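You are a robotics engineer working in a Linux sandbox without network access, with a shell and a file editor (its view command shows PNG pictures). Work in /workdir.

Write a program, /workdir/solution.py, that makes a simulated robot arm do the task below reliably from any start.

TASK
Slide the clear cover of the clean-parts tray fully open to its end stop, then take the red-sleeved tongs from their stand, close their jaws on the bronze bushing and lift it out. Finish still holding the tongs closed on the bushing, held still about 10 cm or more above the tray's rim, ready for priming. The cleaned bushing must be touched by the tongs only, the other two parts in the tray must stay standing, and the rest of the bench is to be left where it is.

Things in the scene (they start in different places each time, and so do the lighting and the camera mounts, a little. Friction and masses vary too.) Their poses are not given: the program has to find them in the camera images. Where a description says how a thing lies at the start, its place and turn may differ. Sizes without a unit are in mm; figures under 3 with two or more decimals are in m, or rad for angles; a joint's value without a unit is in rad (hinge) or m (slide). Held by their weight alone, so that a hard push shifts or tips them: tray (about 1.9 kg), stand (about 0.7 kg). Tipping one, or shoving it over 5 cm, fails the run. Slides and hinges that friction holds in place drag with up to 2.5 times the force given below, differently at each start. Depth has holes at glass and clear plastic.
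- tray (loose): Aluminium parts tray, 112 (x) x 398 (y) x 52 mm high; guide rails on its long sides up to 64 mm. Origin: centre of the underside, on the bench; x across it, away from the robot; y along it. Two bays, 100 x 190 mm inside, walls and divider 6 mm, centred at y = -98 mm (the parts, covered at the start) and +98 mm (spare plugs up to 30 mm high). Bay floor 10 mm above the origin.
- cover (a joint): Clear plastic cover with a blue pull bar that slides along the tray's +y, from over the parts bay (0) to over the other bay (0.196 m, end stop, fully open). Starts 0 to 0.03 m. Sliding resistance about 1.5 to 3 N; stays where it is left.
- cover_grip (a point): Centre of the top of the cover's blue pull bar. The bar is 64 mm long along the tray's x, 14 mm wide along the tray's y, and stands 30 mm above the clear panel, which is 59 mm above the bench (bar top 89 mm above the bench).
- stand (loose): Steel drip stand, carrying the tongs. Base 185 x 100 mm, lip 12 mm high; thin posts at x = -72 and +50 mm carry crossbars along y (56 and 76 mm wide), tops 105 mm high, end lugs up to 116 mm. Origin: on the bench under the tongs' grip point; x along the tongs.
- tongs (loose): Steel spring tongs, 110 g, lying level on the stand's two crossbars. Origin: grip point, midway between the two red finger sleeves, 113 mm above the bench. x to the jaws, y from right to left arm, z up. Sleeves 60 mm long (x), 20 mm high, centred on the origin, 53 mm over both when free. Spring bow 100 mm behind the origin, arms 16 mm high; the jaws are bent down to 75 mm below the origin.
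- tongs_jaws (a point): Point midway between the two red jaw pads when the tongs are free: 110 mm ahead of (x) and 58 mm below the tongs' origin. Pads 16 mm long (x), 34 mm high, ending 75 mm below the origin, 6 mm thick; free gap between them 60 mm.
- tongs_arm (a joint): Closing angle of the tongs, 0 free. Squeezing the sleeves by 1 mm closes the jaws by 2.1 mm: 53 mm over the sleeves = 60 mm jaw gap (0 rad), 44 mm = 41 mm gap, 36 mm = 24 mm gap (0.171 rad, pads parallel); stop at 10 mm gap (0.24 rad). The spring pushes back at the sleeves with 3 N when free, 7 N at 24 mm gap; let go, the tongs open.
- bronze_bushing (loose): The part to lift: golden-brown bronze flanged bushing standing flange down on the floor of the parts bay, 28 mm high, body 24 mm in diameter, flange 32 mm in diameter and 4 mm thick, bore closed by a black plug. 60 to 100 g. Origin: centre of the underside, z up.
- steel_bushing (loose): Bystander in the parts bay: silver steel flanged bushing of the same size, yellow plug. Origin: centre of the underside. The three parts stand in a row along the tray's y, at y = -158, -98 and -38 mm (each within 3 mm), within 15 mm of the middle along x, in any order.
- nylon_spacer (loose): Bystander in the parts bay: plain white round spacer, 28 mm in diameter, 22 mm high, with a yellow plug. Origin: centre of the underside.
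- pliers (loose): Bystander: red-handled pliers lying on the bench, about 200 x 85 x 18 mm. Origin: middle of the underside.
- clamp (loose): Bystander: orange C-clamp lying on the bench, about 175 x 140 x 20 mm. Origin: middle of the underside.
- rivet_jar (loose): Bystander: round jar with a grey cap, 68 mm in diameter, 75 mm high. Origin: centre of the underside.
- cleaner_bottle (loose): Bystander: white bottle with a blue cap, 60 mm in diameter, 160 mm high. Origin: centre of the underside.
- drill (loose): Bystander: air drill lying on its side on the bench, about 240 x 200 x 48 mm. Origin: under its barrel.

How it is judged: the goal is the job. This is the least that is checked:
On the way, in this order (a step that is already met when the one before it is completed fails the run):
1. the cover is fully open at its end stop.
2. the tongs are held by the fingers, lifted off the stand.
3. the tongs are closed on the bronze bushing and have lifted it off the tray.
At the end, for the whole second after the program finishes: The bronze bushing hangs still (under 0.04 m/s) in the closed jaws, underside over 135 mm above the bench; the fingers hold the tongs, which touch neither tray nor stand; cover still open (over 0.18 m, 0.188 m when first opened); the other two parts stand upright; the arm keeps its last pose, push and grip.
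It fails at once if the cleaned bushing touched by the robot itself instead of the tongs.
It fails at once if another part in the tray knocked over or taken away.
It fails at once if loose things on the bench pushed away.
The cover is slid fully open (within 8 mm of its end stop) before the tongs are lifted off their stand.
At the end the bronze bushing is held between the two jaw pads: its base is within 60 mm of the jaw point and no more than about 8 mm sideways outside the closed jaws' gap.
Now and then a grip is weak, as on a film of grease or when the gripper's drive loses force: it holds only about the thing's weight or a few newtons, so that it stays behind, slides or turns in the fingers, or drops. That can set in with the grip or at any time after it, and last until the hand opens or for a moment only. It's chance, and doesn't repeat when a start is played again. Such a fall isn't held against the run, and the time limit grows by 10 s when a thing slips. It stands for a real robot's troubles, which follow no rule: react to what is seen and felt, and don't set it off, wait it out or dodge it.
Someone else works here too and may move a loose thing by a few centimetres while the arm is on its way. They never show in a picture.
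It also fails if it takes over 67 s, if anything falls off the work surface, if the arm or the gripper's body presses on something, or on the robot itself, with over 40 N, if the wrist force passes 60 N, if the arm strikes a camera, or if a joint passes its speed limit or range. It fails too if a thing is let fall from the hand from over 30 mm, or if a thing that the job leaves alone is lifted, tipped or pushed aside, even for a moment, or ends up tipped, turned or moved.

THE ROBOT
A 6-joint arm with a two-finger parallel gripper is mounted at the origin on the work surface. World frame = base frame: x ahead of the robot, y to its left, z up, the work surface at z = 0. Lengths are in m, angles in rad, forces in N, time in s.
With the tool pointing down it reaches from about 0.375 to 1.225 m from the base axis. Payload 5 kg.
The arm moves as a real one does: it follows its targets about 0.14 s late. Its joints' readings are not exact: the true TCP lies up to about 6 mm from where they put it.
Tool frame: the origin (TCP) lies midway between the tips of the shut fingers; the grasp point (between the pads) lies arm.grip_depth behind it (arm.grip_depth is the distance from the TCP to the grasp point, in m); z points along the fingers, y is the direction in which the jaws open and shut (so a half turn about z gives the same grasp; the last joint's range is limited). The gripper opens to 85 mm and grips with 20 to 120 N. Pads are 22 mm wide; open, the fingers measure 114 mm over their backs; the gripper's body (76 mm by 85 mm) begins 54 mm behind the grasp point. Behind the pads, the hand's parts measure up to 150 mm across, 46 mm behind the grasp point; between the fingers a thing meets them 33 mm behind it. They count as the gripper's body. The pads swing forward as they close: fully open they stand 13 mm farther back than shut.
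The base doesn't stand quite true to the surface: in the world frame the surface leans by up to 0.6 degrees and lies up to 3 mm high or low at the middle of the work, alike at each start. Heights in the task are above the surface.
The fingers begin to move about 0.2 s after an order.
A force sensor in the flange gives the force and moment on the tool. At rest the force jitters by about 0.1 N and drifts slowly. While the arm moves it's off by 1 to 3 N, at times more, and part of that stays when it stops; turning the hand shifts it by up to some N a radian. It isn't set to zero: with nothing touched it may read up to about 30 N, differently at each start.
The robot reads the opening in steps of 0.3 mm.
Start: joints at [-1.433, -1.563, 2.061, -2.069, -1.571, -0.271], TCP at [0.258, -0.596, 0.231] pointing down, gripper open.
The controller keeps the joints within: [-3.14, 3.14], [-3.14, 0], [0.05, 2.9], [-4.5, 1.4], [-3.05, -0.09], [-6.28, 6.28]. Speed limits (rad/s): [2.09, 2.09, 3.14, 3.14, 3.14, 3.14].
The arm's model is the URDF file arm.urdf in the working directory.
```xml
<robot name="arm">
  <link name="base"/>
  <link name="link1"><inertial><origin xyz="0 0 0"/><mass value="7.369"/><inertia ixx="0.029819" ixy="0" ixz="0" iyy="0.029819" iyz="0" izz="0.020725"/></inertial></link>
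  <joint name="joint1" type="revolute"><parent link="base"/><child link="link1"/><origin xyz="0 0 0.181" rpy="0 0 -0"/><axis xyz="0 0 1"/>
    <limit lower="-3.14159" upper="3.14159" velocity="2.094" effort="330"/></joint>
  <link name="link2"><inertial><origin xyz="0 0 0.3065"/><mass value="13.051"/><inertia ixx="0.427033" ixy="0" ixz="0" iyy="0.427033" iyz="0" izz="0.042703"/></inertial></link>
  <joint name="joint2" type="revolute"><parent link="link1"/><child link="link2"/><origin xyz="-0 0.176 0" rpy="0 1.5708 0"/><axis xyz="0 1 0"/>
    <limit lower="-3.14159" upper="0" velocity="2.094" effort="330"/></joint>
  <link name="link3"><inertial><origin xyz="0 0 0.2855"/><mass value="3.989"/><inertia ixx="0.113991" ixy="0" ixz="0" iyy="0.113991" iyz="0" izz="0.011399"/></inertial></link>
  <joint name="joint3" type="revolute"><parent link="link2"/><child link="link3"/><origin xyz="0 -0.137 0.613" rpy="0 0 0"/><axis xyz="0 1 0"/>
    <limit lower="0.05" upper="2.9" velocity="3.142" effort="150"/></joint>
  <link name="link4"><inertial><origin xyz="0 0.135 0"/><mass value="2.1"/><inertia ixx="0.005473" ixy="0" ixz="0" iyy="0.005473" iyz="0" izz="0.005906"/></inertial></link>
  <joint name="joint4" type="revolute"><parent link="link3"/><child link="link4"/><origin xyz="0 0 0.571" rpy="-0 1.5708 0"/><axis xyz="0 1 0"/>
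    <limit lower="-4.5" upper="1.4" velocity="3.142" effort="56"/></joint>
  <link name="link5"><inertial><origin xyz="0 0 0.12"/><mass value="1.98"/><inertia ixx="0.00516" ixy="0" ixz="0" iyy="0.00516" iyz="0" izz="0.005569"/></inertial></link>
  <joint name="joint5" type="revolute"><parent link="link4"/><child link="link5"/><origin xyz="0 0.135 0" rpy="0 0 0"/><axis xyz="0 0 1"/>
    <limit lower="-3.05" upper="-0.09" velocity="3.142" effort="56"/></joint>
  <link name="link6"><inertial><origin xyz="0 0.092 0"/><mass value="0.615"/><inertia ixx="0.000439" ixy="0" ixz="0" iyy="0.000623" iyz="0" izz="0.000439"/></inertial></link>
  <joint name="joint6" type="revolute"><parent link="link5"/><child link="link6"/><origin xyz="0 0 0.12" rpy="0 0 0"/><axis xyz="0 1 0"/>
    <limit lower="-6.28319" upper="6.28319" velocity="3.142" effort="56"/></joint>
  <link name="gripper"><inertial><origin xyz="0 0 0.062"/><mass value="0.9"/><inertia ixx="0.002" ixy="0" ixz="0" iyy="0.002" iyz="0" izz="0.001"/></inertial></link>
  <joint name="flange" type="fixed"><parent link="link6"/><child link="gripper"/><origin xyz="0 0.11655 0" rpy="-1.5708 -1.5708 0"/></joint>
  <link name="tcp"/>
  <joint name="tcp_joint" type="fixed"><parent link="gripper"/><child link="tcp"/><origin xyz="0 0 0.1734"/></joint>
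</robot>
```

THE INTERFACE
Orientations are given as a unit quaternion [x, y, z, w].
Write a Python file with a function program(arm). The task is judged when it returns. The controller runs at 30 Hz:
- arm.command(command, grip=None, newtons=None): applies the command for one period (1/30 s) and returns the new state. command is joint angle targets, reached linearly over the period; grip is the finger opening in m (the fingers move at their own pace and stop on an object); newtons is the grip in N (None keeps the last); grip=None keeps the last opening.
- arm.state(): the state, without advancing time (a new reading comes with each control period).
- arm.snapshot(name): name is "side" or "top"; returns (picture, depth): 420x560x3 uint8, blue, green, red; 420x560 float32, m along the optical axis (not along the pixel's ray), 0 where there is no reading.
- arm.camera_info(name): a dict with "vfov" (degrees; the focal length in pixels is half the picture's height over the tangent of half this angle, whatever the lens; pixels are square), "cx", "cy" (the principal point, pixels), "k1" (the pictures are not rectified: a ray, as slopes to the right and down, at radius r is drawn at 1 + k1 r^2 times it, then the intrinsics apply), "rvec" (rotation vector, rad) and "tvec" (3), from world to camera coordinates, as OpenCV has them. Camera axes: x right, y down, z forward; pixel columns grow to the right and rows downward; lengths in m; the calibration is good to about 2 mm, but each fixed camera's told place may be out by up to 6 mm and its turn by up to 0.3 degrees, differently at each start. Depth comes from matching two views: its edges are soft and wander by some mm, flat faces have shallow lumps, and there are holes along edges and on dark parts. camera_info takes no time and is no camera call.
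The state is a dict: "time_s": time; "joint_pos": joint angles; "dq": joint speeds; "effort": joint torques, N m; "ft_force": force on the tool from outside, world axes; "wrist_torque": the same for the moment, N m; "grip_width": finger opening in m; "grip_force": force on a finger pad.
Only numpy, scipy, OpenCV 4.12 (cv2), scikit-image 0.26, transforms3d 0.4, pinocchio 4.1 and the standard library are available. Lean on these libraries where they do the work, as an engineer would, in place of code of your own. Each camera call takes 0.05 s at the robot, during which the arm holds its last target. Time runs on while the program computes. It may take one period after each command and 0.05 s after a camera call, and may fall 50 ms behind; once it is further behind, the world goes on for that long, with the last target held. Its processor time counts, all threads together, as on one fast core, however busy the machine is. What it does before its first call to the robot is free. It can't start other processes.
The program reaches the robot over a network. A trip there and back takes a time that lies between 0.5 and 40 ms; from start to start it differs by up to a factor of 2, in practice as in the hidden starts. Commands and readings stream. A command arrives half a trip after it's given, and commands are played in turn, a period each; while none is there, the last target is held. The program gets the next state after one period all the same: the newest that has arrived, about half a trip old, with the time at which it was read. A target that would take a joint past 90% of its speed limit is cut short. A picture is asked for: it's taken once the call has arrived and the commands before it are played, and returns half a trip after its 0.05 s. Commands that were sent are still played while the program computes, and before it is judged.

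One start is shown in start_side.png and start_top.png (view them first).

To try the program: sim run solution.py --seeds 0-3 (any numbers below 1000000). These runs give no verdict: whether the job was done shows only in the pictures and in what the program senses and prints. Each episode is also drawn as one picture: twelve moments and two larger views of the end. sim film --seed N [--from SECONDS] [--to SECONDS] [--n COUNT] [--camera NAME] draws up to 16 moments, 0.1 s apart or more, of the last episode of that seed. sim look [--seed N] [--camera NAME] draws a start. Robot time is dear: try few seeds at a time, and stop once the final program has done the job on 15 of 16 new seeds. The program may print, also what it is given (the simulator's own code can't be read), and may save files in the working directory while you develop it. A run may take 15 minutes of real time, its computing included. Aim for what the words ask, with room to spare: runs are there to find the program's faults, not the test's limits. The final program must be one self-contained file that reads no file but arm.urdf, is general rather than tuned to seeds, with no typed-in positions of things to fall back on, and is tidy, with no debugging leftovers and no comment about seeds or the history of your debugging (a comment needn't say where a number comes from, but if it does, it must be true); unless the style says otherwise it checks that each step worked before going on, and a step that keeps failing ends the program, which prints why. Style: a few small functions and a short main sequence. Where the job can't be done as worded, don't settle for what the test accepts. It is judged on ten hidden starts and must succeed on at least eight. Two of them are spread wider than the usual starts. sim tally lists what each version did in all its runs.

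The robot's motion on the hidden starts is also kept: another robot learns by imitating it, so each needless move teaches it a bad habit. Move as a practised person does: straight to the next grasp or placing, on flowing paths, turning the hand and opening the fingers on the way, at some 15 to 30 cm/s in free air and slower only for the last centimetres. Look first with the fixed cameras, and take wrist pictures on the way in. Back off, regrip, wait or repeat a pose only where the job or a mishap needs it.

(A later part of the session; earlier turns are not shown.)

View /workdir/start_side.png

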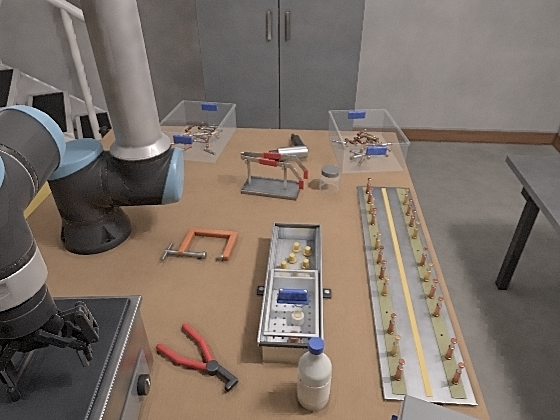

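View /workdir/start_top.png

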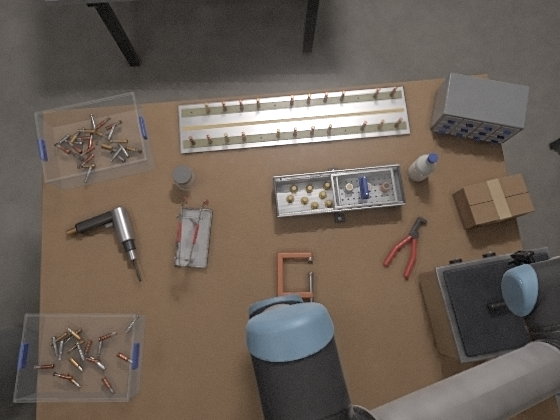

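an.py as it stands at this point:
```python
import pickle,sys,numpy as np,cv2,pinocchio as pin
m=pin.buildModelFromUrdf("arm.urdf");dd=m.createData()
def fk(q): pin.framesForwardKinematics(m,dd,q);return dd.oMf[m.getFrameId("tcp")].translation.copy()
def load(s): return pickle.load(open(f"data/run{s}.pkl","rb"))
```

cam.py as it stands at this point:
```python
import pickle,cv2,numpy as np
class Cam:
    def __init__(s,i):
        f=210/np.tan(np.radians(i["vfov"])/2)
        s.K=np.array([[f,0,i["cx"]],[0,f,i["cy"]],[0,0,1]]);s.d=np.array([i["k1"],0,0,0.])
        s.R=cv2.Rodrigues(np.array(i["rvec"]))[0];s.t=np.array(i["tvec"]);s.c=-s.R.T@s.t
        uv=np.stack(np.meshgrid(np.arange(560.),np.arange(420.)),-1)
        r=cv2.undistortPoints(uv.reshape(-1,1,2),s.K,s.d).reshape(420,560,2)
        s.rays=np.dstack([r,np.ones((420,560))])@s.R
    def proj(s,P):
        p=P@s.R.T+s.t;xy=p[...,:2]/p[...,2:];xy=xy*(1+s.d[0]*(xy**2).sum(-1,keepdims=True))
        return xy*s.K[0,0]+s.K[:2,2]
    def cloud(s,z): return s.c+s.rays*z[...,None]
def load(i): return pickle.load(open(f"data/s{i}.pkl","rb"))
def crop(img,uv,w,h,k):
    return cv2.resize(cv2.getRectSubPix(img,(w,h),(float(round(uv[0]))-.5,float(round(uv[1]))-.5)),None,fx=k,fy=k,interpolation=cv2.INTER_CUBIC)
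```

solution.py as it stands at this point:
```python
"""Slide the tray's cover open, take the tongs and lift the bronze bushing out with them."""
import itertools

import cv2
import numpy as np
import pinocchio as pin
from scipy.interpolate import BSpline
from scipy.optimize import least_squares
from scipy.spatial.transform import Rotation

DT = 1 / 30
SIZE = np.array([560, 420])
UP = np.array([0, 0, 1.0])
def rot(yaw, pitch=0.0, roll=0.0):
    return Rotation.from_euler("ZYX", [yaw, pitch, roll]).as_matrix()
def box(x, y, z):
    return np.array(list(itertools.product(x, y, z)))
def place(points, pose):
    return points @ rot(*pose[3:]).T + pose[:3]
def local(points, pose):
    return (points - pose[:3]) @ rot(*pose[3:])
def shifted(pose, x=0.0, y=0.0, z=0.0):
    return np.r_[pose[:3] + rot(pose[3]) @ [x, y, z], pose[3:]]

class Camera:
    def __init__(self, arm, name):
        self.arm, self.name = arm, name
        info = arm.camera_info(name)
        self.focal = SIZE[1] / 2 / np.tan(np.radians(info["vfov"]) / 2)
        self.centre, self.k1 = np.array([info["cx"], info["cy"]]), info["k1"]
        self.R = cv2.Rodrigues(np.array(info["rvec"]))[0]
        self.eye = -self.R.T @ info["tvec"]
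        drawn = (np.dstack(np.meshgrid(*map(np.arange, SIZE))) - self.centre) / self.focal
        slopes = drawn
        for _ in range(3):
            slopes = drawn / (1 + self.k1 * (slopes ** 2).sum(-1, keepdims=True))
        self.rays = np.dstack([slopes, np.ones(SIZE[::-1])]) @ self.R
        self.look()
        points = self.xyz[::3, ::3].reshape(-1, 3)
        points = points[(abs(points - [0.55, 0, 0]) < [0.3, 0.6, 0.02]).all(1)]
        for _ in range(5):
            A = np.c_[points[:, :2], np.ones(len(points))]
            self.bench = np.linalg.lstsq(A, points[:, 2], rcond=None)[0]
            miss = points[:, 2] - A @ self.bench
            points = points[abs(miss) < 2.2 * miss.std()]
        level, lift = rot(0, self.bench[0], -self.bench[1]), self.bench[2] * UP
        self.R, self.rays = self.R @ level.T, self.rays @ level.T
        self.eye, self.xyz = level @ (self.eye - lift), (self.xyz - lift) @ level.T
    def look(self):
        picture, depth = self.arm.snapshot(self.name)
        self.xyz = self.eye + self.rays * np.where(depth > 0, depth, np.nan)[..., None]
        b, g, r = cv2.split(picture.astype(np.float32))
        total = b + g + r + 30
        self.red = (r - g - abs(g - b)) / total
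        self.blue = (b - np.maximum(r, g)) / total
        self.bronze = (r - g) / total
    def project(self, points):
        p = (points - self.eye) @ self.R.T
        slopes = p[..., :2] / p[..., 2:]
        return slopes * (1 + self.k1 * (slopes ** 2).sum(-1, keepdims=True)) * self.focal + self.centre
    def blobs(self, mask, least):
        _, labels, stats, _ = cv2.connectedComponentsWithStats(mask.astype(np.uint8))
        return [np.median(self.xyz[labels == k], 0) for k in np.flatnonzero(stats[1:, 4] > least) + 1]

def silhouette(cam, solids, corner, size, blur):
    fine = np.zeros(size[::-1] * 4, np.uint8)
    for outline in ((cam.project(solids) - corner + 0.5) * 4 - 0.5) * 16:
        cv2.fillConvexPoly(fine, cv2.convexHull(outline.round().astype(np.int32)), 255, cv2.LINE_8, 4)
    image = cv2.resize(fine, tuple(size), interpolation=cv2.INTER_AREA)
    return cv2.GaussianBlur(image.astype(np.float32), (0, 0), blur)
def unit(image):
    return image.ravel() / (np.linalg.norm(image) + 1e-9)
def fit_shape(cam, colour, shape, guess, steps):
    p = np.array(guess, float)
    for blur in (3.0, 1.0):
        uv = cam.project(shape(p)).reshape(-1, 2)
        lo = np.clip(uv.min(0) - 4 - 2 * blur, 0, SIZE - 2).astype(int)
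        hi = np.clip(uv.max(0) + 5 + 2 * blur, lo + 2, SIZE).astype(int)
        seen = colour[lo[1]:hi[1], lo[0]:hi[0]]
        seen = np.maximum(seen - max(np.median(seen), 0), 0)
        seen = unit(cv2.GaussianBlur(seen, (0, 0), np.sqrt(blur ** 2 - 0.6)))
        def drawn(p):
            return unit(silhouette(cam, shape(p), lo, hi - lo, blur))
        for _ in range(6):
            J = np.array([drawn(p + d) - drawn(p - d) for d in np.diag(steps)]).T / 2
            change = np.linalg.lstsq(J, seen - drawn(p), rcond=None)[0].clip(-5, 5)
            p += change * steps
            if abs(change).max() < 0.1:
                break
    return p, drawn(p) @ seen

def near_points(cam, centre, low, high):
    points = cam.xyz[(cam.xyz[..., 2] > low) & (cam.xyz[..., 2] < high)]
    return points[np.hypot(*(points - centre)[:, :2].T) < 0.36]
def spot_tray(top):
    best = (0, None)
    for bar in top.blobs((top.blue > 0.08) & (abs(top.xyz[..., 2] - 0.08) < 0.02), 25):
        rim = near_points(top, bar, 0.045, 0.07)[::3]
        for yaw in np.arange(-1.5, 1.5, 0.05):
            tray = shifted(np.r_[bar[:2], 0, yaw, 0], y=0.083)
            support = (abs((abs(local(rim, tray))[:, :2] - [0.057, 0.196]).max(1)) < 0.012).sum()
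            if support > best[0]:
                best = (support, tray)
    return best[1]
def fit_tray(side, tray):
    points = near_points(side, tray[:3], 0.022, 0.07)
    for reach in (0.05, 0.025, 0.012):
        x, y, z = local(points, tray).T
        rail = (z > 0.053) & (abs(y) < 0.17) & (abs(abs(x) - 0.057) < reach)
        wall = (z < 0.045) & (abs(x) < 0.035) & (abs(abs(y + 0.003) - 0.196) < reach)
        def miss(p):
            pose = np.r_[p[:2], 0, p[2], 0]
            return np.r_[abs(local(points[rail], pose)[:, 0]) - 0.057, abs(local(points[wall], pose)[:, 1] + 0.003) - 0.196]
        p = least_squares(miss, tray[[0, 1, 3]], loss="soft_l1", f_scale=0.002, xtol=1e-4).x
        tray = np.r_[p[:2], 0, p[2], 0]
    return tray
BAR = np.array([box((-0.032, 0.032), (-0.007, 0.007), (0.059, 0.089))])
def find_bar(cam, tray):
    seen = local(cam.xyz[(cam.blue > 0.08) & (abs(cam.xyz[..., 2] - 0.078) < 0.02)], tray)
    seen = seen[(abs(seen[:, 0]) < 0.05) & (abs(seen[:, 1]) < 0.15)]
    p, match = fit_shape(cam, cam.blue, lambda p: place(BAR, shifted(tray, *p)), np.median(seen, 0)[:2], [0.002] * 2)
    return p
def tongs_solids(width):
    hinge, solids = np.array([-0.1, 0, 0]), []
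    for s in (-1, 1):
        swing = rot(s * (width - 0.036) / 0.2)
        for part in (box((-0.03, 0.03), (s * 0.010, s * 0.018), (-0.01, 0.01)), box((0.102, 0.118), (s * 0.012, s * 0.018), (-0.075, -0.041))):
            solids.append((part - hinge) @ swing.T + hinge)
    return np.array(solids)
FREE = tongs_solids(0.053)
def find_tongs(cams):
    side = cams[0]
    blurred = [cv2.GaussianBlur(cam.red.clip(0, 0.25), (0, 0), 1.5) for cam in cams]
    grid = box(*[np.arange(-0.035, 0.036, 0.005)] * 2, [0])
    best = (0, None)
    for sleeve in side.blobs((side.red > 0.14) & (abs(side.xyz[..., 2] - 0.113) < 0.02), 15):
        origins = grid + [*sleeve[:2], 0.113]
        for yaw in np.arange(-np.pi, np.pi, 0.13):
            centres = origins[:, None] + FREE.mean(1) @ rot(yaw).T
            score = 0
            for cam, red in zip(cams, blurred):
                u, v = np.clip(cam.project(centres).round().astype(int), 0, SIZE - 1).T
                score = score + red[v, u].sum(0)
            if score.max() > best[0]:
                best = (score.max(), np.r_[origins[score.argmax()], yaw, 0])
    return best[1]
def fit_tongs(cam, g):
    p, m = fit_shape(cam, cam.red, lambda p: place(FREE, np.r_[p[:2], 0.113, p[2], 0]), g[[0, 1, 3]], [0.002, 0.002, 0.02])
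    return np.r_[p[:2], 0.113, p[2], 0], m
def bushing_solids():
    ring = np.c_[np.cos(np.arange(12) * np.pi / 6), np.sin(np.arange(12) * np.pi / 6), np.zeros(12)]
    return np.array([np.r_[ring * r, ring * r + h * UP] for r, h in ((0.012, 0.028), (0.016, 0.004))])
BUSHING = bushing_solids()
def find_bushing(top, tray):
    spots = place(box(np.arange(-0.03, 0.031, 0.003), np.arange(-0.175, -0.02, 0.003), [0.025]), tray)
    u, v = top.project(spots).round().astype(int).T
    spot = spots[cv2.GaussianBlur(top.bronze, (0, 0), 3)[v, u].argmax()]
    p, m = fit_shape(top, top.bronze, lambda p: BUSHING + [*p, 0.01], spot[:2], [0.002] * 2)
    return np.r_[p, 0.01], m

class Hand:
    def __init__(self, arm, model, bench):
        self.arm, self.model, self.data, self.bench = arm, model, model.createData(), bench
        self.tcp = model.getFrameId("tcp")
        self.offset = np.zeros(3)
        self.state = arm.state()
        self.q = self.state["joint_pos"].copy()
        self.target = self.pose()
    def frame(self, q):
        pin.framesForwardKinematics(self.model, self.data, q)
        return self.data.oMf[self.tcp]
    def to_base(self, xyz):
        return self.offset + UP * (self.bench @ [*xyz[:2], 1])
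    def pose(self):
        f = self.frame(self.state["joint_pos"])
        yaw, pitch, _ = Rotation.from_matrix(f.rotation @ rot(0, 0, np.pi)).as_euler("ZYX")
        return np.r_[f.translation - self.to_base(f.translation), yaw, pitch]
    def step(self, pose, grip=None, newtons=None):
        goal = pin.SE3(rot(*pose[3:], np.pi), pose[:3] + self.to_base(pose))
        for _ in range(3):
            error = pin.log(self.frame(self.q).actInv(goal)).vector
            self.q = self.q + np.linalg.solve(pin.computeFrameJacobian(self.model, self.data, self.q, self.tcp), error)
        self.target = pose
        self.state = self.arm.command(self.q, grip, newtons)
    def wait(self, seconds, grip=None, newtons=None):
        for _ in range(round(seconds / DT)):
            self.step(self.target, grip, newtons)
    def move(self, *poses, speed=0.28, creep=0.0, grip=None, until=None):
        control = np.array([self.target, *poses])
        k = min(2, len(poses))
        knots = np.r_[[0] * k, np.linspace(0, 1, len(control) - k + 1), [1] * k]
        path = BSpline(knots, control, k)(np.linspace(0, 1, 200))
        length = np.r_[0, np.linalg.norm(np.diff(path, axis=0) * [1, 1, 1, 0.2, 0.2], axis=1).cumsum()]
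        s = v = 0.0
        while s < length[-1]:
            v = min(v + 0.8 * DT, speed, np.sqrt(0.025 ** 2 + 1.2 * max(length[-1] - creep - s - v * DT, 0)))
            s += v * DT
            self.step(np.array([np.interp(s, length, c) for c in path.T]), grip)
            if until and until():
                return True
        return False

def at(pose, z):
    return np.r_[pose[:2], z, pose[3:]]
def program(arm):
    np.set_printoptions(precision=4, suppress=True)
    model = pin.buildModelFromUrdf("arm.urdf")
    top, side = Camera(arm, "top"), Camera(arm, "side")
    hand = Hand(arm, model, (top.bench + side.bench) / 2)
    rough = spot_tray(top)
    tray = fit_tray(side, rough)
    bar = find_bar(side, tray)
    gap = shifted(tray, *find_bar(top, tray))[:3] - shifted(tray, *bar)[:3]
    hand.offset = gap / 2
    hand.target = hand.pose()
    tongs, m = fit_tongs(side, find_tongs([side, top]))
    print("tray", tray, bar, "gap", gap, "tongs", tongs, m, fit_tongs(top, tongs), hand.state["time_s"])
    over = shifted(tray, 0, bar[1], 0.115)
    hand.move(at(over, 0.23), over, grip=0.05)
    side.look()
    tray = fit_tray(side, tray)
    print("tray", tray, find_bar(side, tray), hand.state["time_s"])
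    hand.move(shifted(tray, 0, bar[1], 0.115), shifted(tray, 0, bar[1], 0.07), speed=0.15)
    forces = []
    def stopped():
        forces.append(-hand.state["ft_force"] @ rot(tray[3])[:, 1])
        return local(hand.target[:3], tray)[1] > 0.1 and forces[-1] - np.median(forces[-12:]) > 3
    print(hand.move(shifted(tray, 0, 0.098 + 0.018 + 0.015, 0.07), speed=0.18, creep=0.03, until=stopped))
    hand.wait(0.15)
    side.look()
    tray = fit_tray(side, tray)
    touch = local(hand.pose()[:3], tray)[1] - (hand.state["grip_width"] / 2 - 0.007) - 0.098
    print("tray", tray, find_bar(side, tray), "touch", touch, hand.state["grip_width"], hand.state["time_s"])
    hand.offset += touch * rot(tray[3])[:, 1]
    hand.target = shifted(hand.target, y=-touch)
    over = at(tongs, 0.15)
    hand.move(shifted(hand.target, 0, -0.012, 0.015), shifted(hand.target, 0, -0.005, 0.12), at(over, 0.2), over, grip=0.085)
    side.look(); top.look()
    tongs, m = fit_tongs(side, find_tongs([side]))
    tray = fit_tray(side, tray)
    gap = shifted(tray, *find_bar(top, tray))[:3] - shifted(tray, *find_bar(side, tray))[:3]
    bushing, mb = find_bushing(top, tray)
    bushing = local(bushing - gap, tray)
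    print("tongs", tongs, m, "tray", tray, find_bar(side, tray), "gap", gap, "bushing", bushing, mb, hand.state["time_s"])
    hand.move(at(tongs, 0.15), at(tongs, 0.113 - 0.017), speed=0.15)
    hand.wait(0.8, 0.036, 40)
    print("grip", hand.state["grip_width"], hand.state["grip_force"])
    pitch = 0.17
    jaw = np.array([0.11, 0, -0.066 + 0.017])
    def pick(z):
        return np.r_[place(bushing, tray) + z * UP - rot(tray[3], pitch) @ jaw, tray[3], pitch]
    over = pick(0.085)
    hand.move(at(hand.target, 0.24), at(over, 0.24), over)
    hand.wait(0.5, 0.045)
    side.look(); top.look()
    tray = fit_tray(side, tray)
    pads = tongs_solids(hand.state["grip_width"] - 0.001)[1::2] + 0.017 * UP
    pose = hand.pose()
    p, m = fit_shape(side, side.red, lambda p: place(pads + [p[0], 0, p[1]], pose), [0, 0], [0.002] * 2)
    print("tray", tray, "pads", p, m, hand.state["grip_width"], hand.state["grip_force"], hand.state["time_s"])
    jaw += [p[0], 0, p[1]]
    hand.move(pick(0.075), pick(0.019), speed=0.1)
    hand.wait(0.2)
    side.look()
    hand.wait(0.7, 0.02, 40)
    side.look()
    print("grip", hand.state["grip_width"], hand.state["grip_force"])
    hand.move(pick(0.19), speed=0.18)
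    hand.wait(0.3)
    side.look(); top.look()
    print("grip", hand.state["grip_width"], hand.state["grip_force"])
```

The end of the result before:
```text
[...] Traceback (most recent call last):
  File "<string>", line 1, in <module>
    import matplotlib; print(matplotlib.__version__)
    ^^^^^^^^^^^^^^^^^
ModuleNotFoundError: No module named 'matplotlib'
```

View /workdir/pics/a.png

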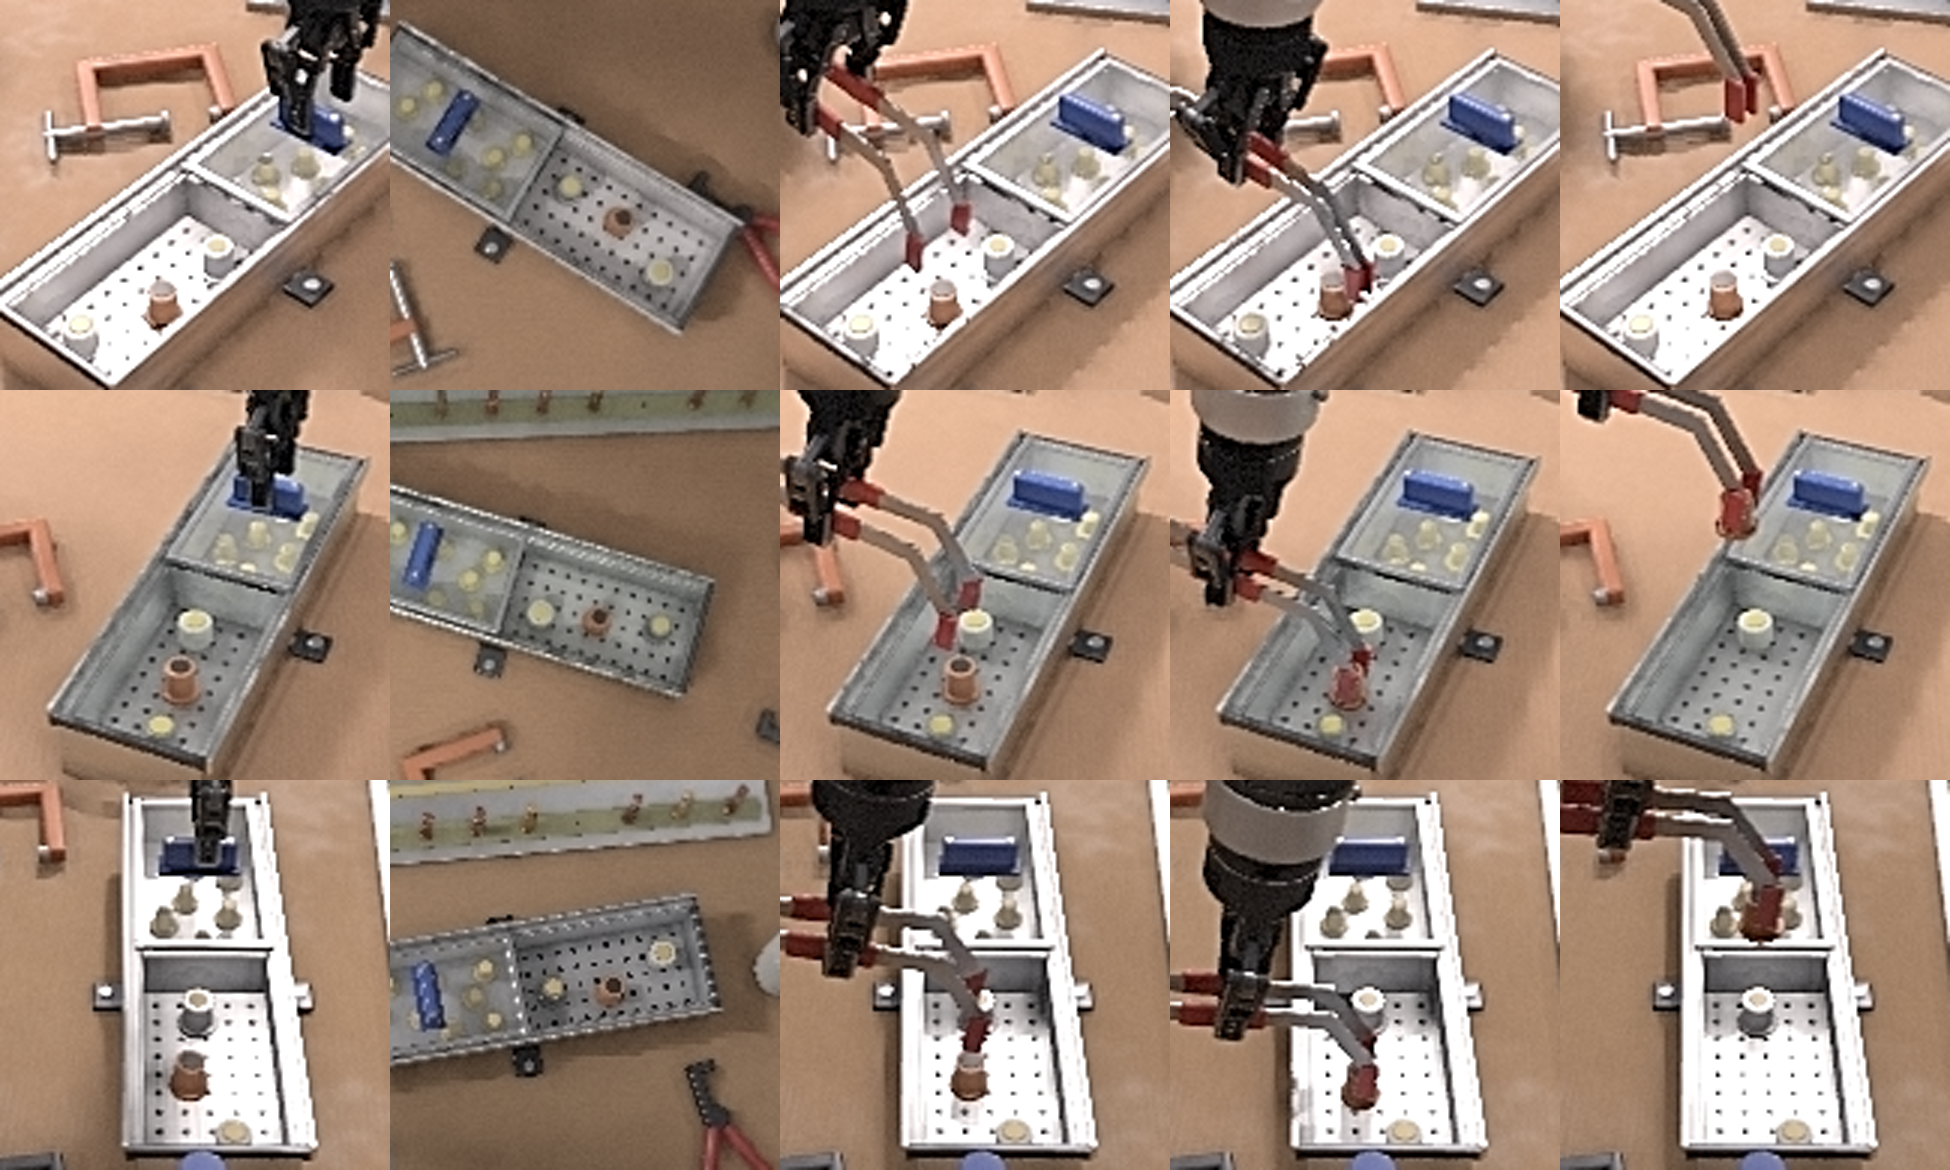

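```bash
cd /workdir; sim tally; cat > off.py <<'E'
from an import *
import solution as S
class Fake:
    def __init__(s,info): s.info=info; s.cur={}
    def camera_info(s,n): return s.info[n]
    def snapshot(s,n): return s.cur[n]
def start(i):
    d=pickle.load(open(f"data/s{i}.pkl","rb"));f=Fake({n:d[n+"_info"] for n in("top","side")});f.cur={n:d[n][0] for n in("top","side")}
    return S.Camera(f,"top"),S.Camera(f,"side"),f
E
cat > an2.py <<'E'
from off import *
from cam import crop
from scipy.optimize import minimize
np.set_printoptions(precision=1,suppress=True,linewidth=200)
D=[];T=[]
for i in range(8):
    top,side,f=start(i);tray=S.fit_tray(side,S.spot_tray(top));D.append((top,side,tray,[S.find_bar(c,tray) for c in(top,side)]))
    T.append(np.vstack([crop(f.cur[c.name][0],c.project(S.place(np.r_[b,.075],tray)),48,40,5) for c,b in zip((top,side),D[-1][3])]))
cv2.imwrite("pics/a.png",np.hstack(T))
for w,l,h,z0 in((.007,.032,.063,.059),(.011,.032,.063,.059),(.013,.032,.063,.059),(.015,.032,.063,.059),(.013,.035,.063,.059),(.013,.035,.062,.059),(.017,.035,.062,.059)):
    B=np.array([S.box((-.032,.032),(-.007,.007),(.059,.089)),S.box((-l,l),(-w,w),(z0,h))])
    R=[[S.fit_shape(c,c.blue,lambda p:S.place(B,S.shifted(tray,*p)),b,[.002]*2) for c,b in zip((top,side),bs)] for top,side,tray,bs in D]
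    print(w,l,h,"match %.4f %.4f"%tuple(np.mean([[a[1] for a in r] for r in R],0)),"side y",np.array([r[1][0][1] for r in R])*1e3,"gap",np.mean([r[0][0]-r[1][0] for r in R],0)*1e3)
# near wall
H=[]
for top,side,tray,bs in D:
    L=S.local(side.xyz.reshape(-1,3),tray);q=L[(abs(L[:,0])<.045)&(L[:,2]>.012)&(L[:,2]<.045)]
    a=q[abs(q[:,1]+.2)<.03,1];b=q[abs(q[:,1]-.2)<.03,1];print(len(a),np.percentile(a,[10,25,50,75,90])*1e3,len(b),np.percentile(b,[10,25,50,75,90])*1e3)
for s,yaw in((0,-.575),(1,-.335),(2,.08)):
    r=load(s);a,b=r["snaps"][2][1],r["snaps"][3][1];R=S.rot(yaw);f0=r["log"][a+10][2]["ft_force"]
    print(np.array([(st["ft_force"]-f0)@R for q,g,st in r["log"][a+10:b+14:4]]).T)
E
python3 an2.py
```

View /workdir/pics/a.png

```text
version 1, grab.py: 8 runs, on seeds 0-7; peak wrist force 0 N, highest fall 0 mm, largest shift of a thing to be left alone 0 mm
version 2, dev.py: 3 runs, on seeds 0-2; peak wrist force 15 N, highest fall 0 mm, largest shift of a thing to be left alone 21 mm
The program as it stands hasn't run.
0.007 0.032 0.063 match 0.9427 0.9607 side y [ -80.1  -94.4  -92.2  -90.7  -84.6 -105.3  -82.3  -87.4] gap [-5.1  9. ]
0.011 0.032 0.063 match 0.9788 0.9489 side y [ -77.6  -91.9  -89.5  -87.8  -82.3 -102.6  -80.4  -85. ] gap [-3.6  4.9]
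0.013 0.032 0.063 match 0.9830 0.9393 side y [ -76.7  -90.8  -88.2  -86.5  -81.2 -101.2  -79.3  -83.8] gap [-3.2  3.5]
0.015 0.032 0.063 match 0.9709 0.9275 side y [-75.8 -89.6 -86.5 -85.1 -80.1 -99.8 -78.5 -82.6] gap [-2.8  2.2]
0.013 0.035 0.063 match 0.9799 0.9366 side y [ -76.5  -90.5  -87.9  -86.3  -80.9 -101.   -79.1  -83.5] gap [-1.6  3.1]
0.013 0.035 0.062 match 0.9799 0.9372 side y [ -76.2  -90.5  -87.9  -86.3  -80.9 -101.   -79.1  -83.5] gap [-1.6  3. ]
0.017 0.035 0.062 match 0.9427 0.9122 side y [-74.4 -88.1 -84.9 -83.5 -78.7 -98.1 -77.2 -81. ] gap [-1.2  0.7]
319 [-201.3 -200.6 -198.8 -197.6 -178. ] 270 [187.7 191.2 193.4 195.  196.4]
396 [-201.  -200.3 -199.1 -197.9 -196.9] 317 [188.5 191.2 193.2 194.9 196.7]
267 [-202.8 -200.4 -199.1 -197.9 -174.1] 340 [189.1 191.3 193.1 194.5 196. ]
601 [-199.9 -199.3 -198.6 -197.7 -178.4] 384 [189.4 190.9 192.5 194.  195.6]
444 [-201.4 -200.8 -199.8 -198.9 -197.8] 334 [189.9 192.2 194.4 195.9 197.6]
408 [-200.4 -199.7 -198.9 -197.9 -197.1] 311 [189.  190.8 192.6 194.9 197.4]
320 [-199.1 -198.8 -198.1 -197.4 -183.1] 294 [187.  190.2 191.8 193.1 197.5]
350 [-201.2 -199.1 -198.1 -197.  -176.1] 363 [189.5 191.  192.2 194.  195.8]
[[ 0.   0.1 -0.3 -0.3 -0.5 -3.5 -4.9 -5.2 -5.  -5.6 -4.3 -4.2 -5.1 -4.4 -4.4 -4.4 -0.1  0.3  0.3 -1.2]
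 [ 0.   1.   0.3 -2.1 -5.  -4.6 -4.5 -5.4 -3.8 -3.9 -4.9 -3.3 -3.5 -3.5 -4.2 -4.3 -5.6 -5.5  0.1  0. ]
 [ 0.  -0.4  0.  -0.1 -0.8  0.8 -0.   1.6  1.3 -0.1 -0.4  0.5 -0.1 -0.2 -0.4 -0.4 -4.1 -5.9 -1.6 -2.9]]
[[ 0.   0.1 -0.3 -1.5 -3.2 -3.7 -5.9 -4.2 -4.9 -4.3 -4.5 -3.8 -3.6 -3.6 -3.6 -3.2 -0.4 -0.4  0.2 -0.2 -0.2 -0.7 -0.4 -0.6 -0.3 -0.8]
 [ 0.   1.  -0.1 -1.  -6.  -3.8 -4.6 -3.4 -5.  -4.3 -3.7 -3.5 -2.9 -2.9 -3.9 -3.3 -4.6 -5.5 -5.3 -5.3 -5.3 -4.6 -5.1  0.8  1.3  0.8]
 [ 0.  -1.8 -1.2 -1.4 -2.1 -0.3 -2.9 -1.8 -2.3 -2.  -1.9 -1.6 -1.9 -1.7 -1.6 -1.5 -5.7 -5.6 -5.  -5.4 -5.7 -6.1 -5.6 -1.7 -1.8 -2.2]]
[[ 0.  -0.3 -0.5 -0.5 -0.4  0.7  2.1  1.9 -0.  -1.4 -1.6  0.2  0.8  0.4 -0.1  0.1  0.3 -0.9 -1.  -0.3 -0.5 -1.  -0.2 -0.5  0.1]
 [ 0.  -0.8 -0.1 -0.8 -9.2 -4.7 -4.7 -5.6 -4.8 -4.6 -2.8 -3.8 -3.6 -4.3 -3.8 -4.5 -3.9 -5.1 -4.9 -5.4 -5.2 -4.4 -3.6  0.6  0.4]
 [ 0.  -0.6 -0.6 -0.2 -3.7 -3.8 -4.8 -4.7 -4.5 -4.6 -3.3 -3.6 -4.3 -4.4 -4.8 -4.4 -4.6 -3.3 -3.7 -3.7 -3.7 -3.8 -4.1 -2.2 -1.9]]
```

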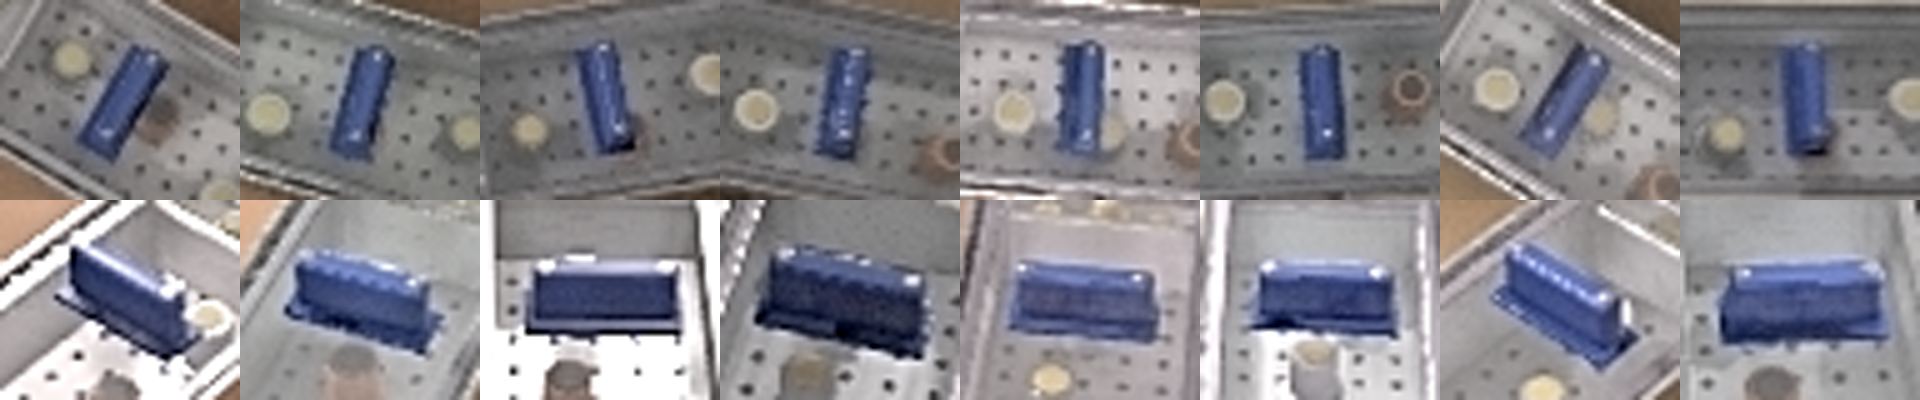

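```bash
cd /workdir; python3 - <<'E'
s=open("solution.py").read()
a=s.index("def fit_tray");b=s.index("def tongs_solids")
s=s[:a]+'''def best_shift(values, marks, tolerance):
    shifts = np.arange(-0.07, 0.0701, 0.002)
    values, spots = np.sort(values), shifts[:, None] + marks
    support = (values.searchsorted(spots + tolerance) - values.searchsorted(spots - tolerance)).sum(1)
    return support.max(), shifts[support.argmax()]
RAILS, WALLS = np.array([-0.057, 0.057]), np.array([-0.199, -0.003, 0.193])
def nearest(values, marks):
    return values - marks[abs(values[:, None] - marks).argmin(1)]
def fit_tray(side, tray):
    high, low = near_points(side, tray[:3], 0.053, 0.07), near_points(side, tray[:3], 0.018, 0.045)
    high = high[(abs(local(high, tray)) < [0.17, 0.2, 1]).all(1)]
    turned = [tray + [0, 0, 0, turn, 0] for turn in np.arange(-0.4, 0.41, 0.02)]
    rails = [best_shift(local(high, pose)[:, 0], RAILS, 0.005) for pose in turned]
    k = rails.index(max(rails))
    tray = shifted(turned[k], x=rails[k][1])
    low = low[abs(local(low, tray)[:, 0]) < 0.042]
    tray = shifted(tray, y=best_shift(local(low, tray)[:, 1], WALLS, 0.003)[1])
    def misses(p):
        pose = np.r_[p[:2], 0, p[2], 0]
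        return nearest(local(high, pose)[:, 0], RAILS), nearest(local(low, pose)[:, 1], WALLS)
    off_rail, off_wall = misses(tray[[0, 1, 3]])
    high, low = high[abs(off_rail) < 0.012], low[abs(off_wall) < 0.007]
    p = least_squares(lambda p: np.concatenate(misses(p)), tray[[0, 1, 3]], loss="soft_l1", f_scale=0.003, xtol=1e-4).x
    return np.r_[p[:2], 0, p[2], 0]
BAR = np.array([box((-0.032, 0.032), (-0.007, 0.007), (0.059, 0.087)), box((-0.035, 0.035), (-0.012, 0.012), (0.059, 0.062))])
def bar_y(side, tray):
    face = local(side.xyz[(side.blue > 0.06) & (abs(side.xyz[..., 2] - 0.074) < 0.008)], tray)
    return np.median(face[(abs(face[:, 0]) < 0.04) & (abs(face[:, 1]) < 0.15), 1]) + 0.007
def find_bar(cam, tray, y):
    return fit_shape(cam, cam.blue, lambda p: place(BAR, shifted(tray, *p)), [0, y], [0.002] * 2)[0]
'''+s[b:]
s=s.replace("self.bronze = (r - g) / total","self.bronze = np.minimum(r - g, 2 * (g - b)) / total")
open("solution.py","w").write(s)
E
cat > an3.py <<'E'
from off import *
import time
np.set_printoptions(precision=1,suppress=True,linewidth=200)
K=np.array([1e3,1e3,57.3])
for i in range(8):
    top,side,f=start(i);t=time.time();tray=S.fit_tray(side,S.spot_tray(top));t=time.time()-t;y=S.bar_y(side,tray)
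    print(i,tray[[0,1,3]]*K,"%.1f"%(y*1e3),S.find_bar(side,tray,y)*1e3,S.find_bar(top,tray,y)*1e3,t)
for s in range(3):
    r=load(s);f=Fake(r["info"]);f.cur={n:x for n,k,x in r["snaps"][:2]};top,side=S.Camera(f,"top"),S.Camera(f,"side");tray=S.spot_tray(top)
    for j,(n,k,x) in enumerate(r["snaps"]):
        f.cur[n]=x
        if n=="side":
            side.look();tray=S.fit_tray(side,tray);y=S.bar_y(side,tray);print(s,k,tray[[0,1,3]]*K,"%.1f"%(y*1e3),S.find_bar(side,tray,y)*1e3)
        if j==5:
            top.look();b,m=S.find_bushing(top,tray);b=S.local(b,tray)[:2]-S.find_bar(top,tray,.098)+[0,.098];print("  top bushing",b*1e3,m)
            p,m=S.fit_shape(side,side.bronze,lambda p:S.place(S.BUSHING+[*p,.01],tray),b,[.002]*2);print("  side",p*1e3,m)
E
python3 an3.py
```

```text
0 [ 483.4 -162.7  -32.5] -73.9 [ -2.1 -76.1] [  0.3 -70.4] 0.022441864013671875
1 [ 576.1 -111.3  -18.8] -88.4 [  0.3 -90.4] [ -9.7 -79. ] 0.019988059997558594
2 [ 609.5 -175.8    4.3] -82.7 [ -1.8 -87.6] [  0.2 -83. ] 0.01668715476989746
3 [ 604.8 -225.6  -11.1] -83.8 [ -0.1 -86.5] [ -2.3 -90.9] 0.016660451889038086
4 [ 553.  -127.9    0.4] -77.9 [ -0.6 -80.6] [ -3.2 -77.9] 0.027677059173583984
5 [639.8 -25.3  -1.7] -97.0 [  -1.2 -101. ] [ -1.6 -96.4] 0.02229452133178711
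6 [ 509.  -164.7  -32.6] -75.9 [ -0.6 -78.9] [ -5.1 -81.9] 0.023453235626220703
7 [ 603.1 -241.3    6.1] -80.3 [ -1.  -83.4] [  3.  -81.1] 0.027131319046020508
0 0 [ 483.4 -162.   -32.3] -74.6 [ -1.9 -76.7]
0 64 [ 483.4 -162.7  -32.5] -74.7 [ -0.7 -76.5]
0 140 [ 485.3 -159.9  -33. ] 99.6 [-0.1 94.5]
0 199 [ 485.4 -158.7  -32.8] 100.1 [-0.7 94.8]
  top bushing [ 10.6 -97.7] 0.9868891
  side [  25.9 -112. ] 0.56900585
0 332 [ 485.8 -159.5  -32.7] 101.9 [-1.1 95. ]
0 363 [ 486.  -159.2  -32.8] 100.4 [-1.5 94.8]
0 384 [ 485.7 -159.6  -32.8] 101.2 [-0.9 95.1]
0 430 [ 484.9 -158.6  -32.7] 100.6 [ 0.3 94.7]
1 0 [ 576.7 -110.8  -18.9] -88.6 [  0.1 -91.1]
1 73 [ 577.7 -111.6  -19.4] -88.5 [  0.4 -91.4]
1 170 [582.5 -91.3 -19.2] 98.1 [ 0.7 94.1]
1 233 [582.6 -91.  -19.2] 98.7 [ 0.1 94.9]
  top bushing [ -3.1 -96.5] 0.98144734
  side [ -2.2 -99.8] 0.9731136
1 369 [582.7 -91.  -19.2] 99.2 [-0.1 95. ]
1 398 [583.3 -91.1 -19. ] 99.2 [-0.4 94.7]
1 419 [583.5 -90.5 -19.3] 97.9 [-0.9 94.2]
1 465 [583.  -91.4 -19.3] 98.2 [-0.7 95.3]
2 0 [ 609.1 -176.8    4.4] -81.1 [ -1.4 -86.1]
2 76 [ 609.2 -176.9    4.4] -80.8 [ -1.1 -86.2]
2 172 [ 606.6 -156.6    4.9] 97.6 [-0.3 91.7]
2 228 [ 606.8 -156.1    4.9] 99.1 [-0.6 92.5]
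  top bushing [-17.5 -99. ] 0.96869373
  side [ -16.9 -104. ] 0.8898226
2 362 [ 606.1 -156.3    4.9] 99.1 [ 0.3 92.7]
2 392 [ 605.8 -156.3    5.3] 98.9 [ 1.6 92.1]
2 413 [ 605.9 -156.8    5.2] 99.2 [ 1.6 92.4]
2 459 [ 606.8 -156.3    5.1] 95.3 [ 1.  94.1]
```

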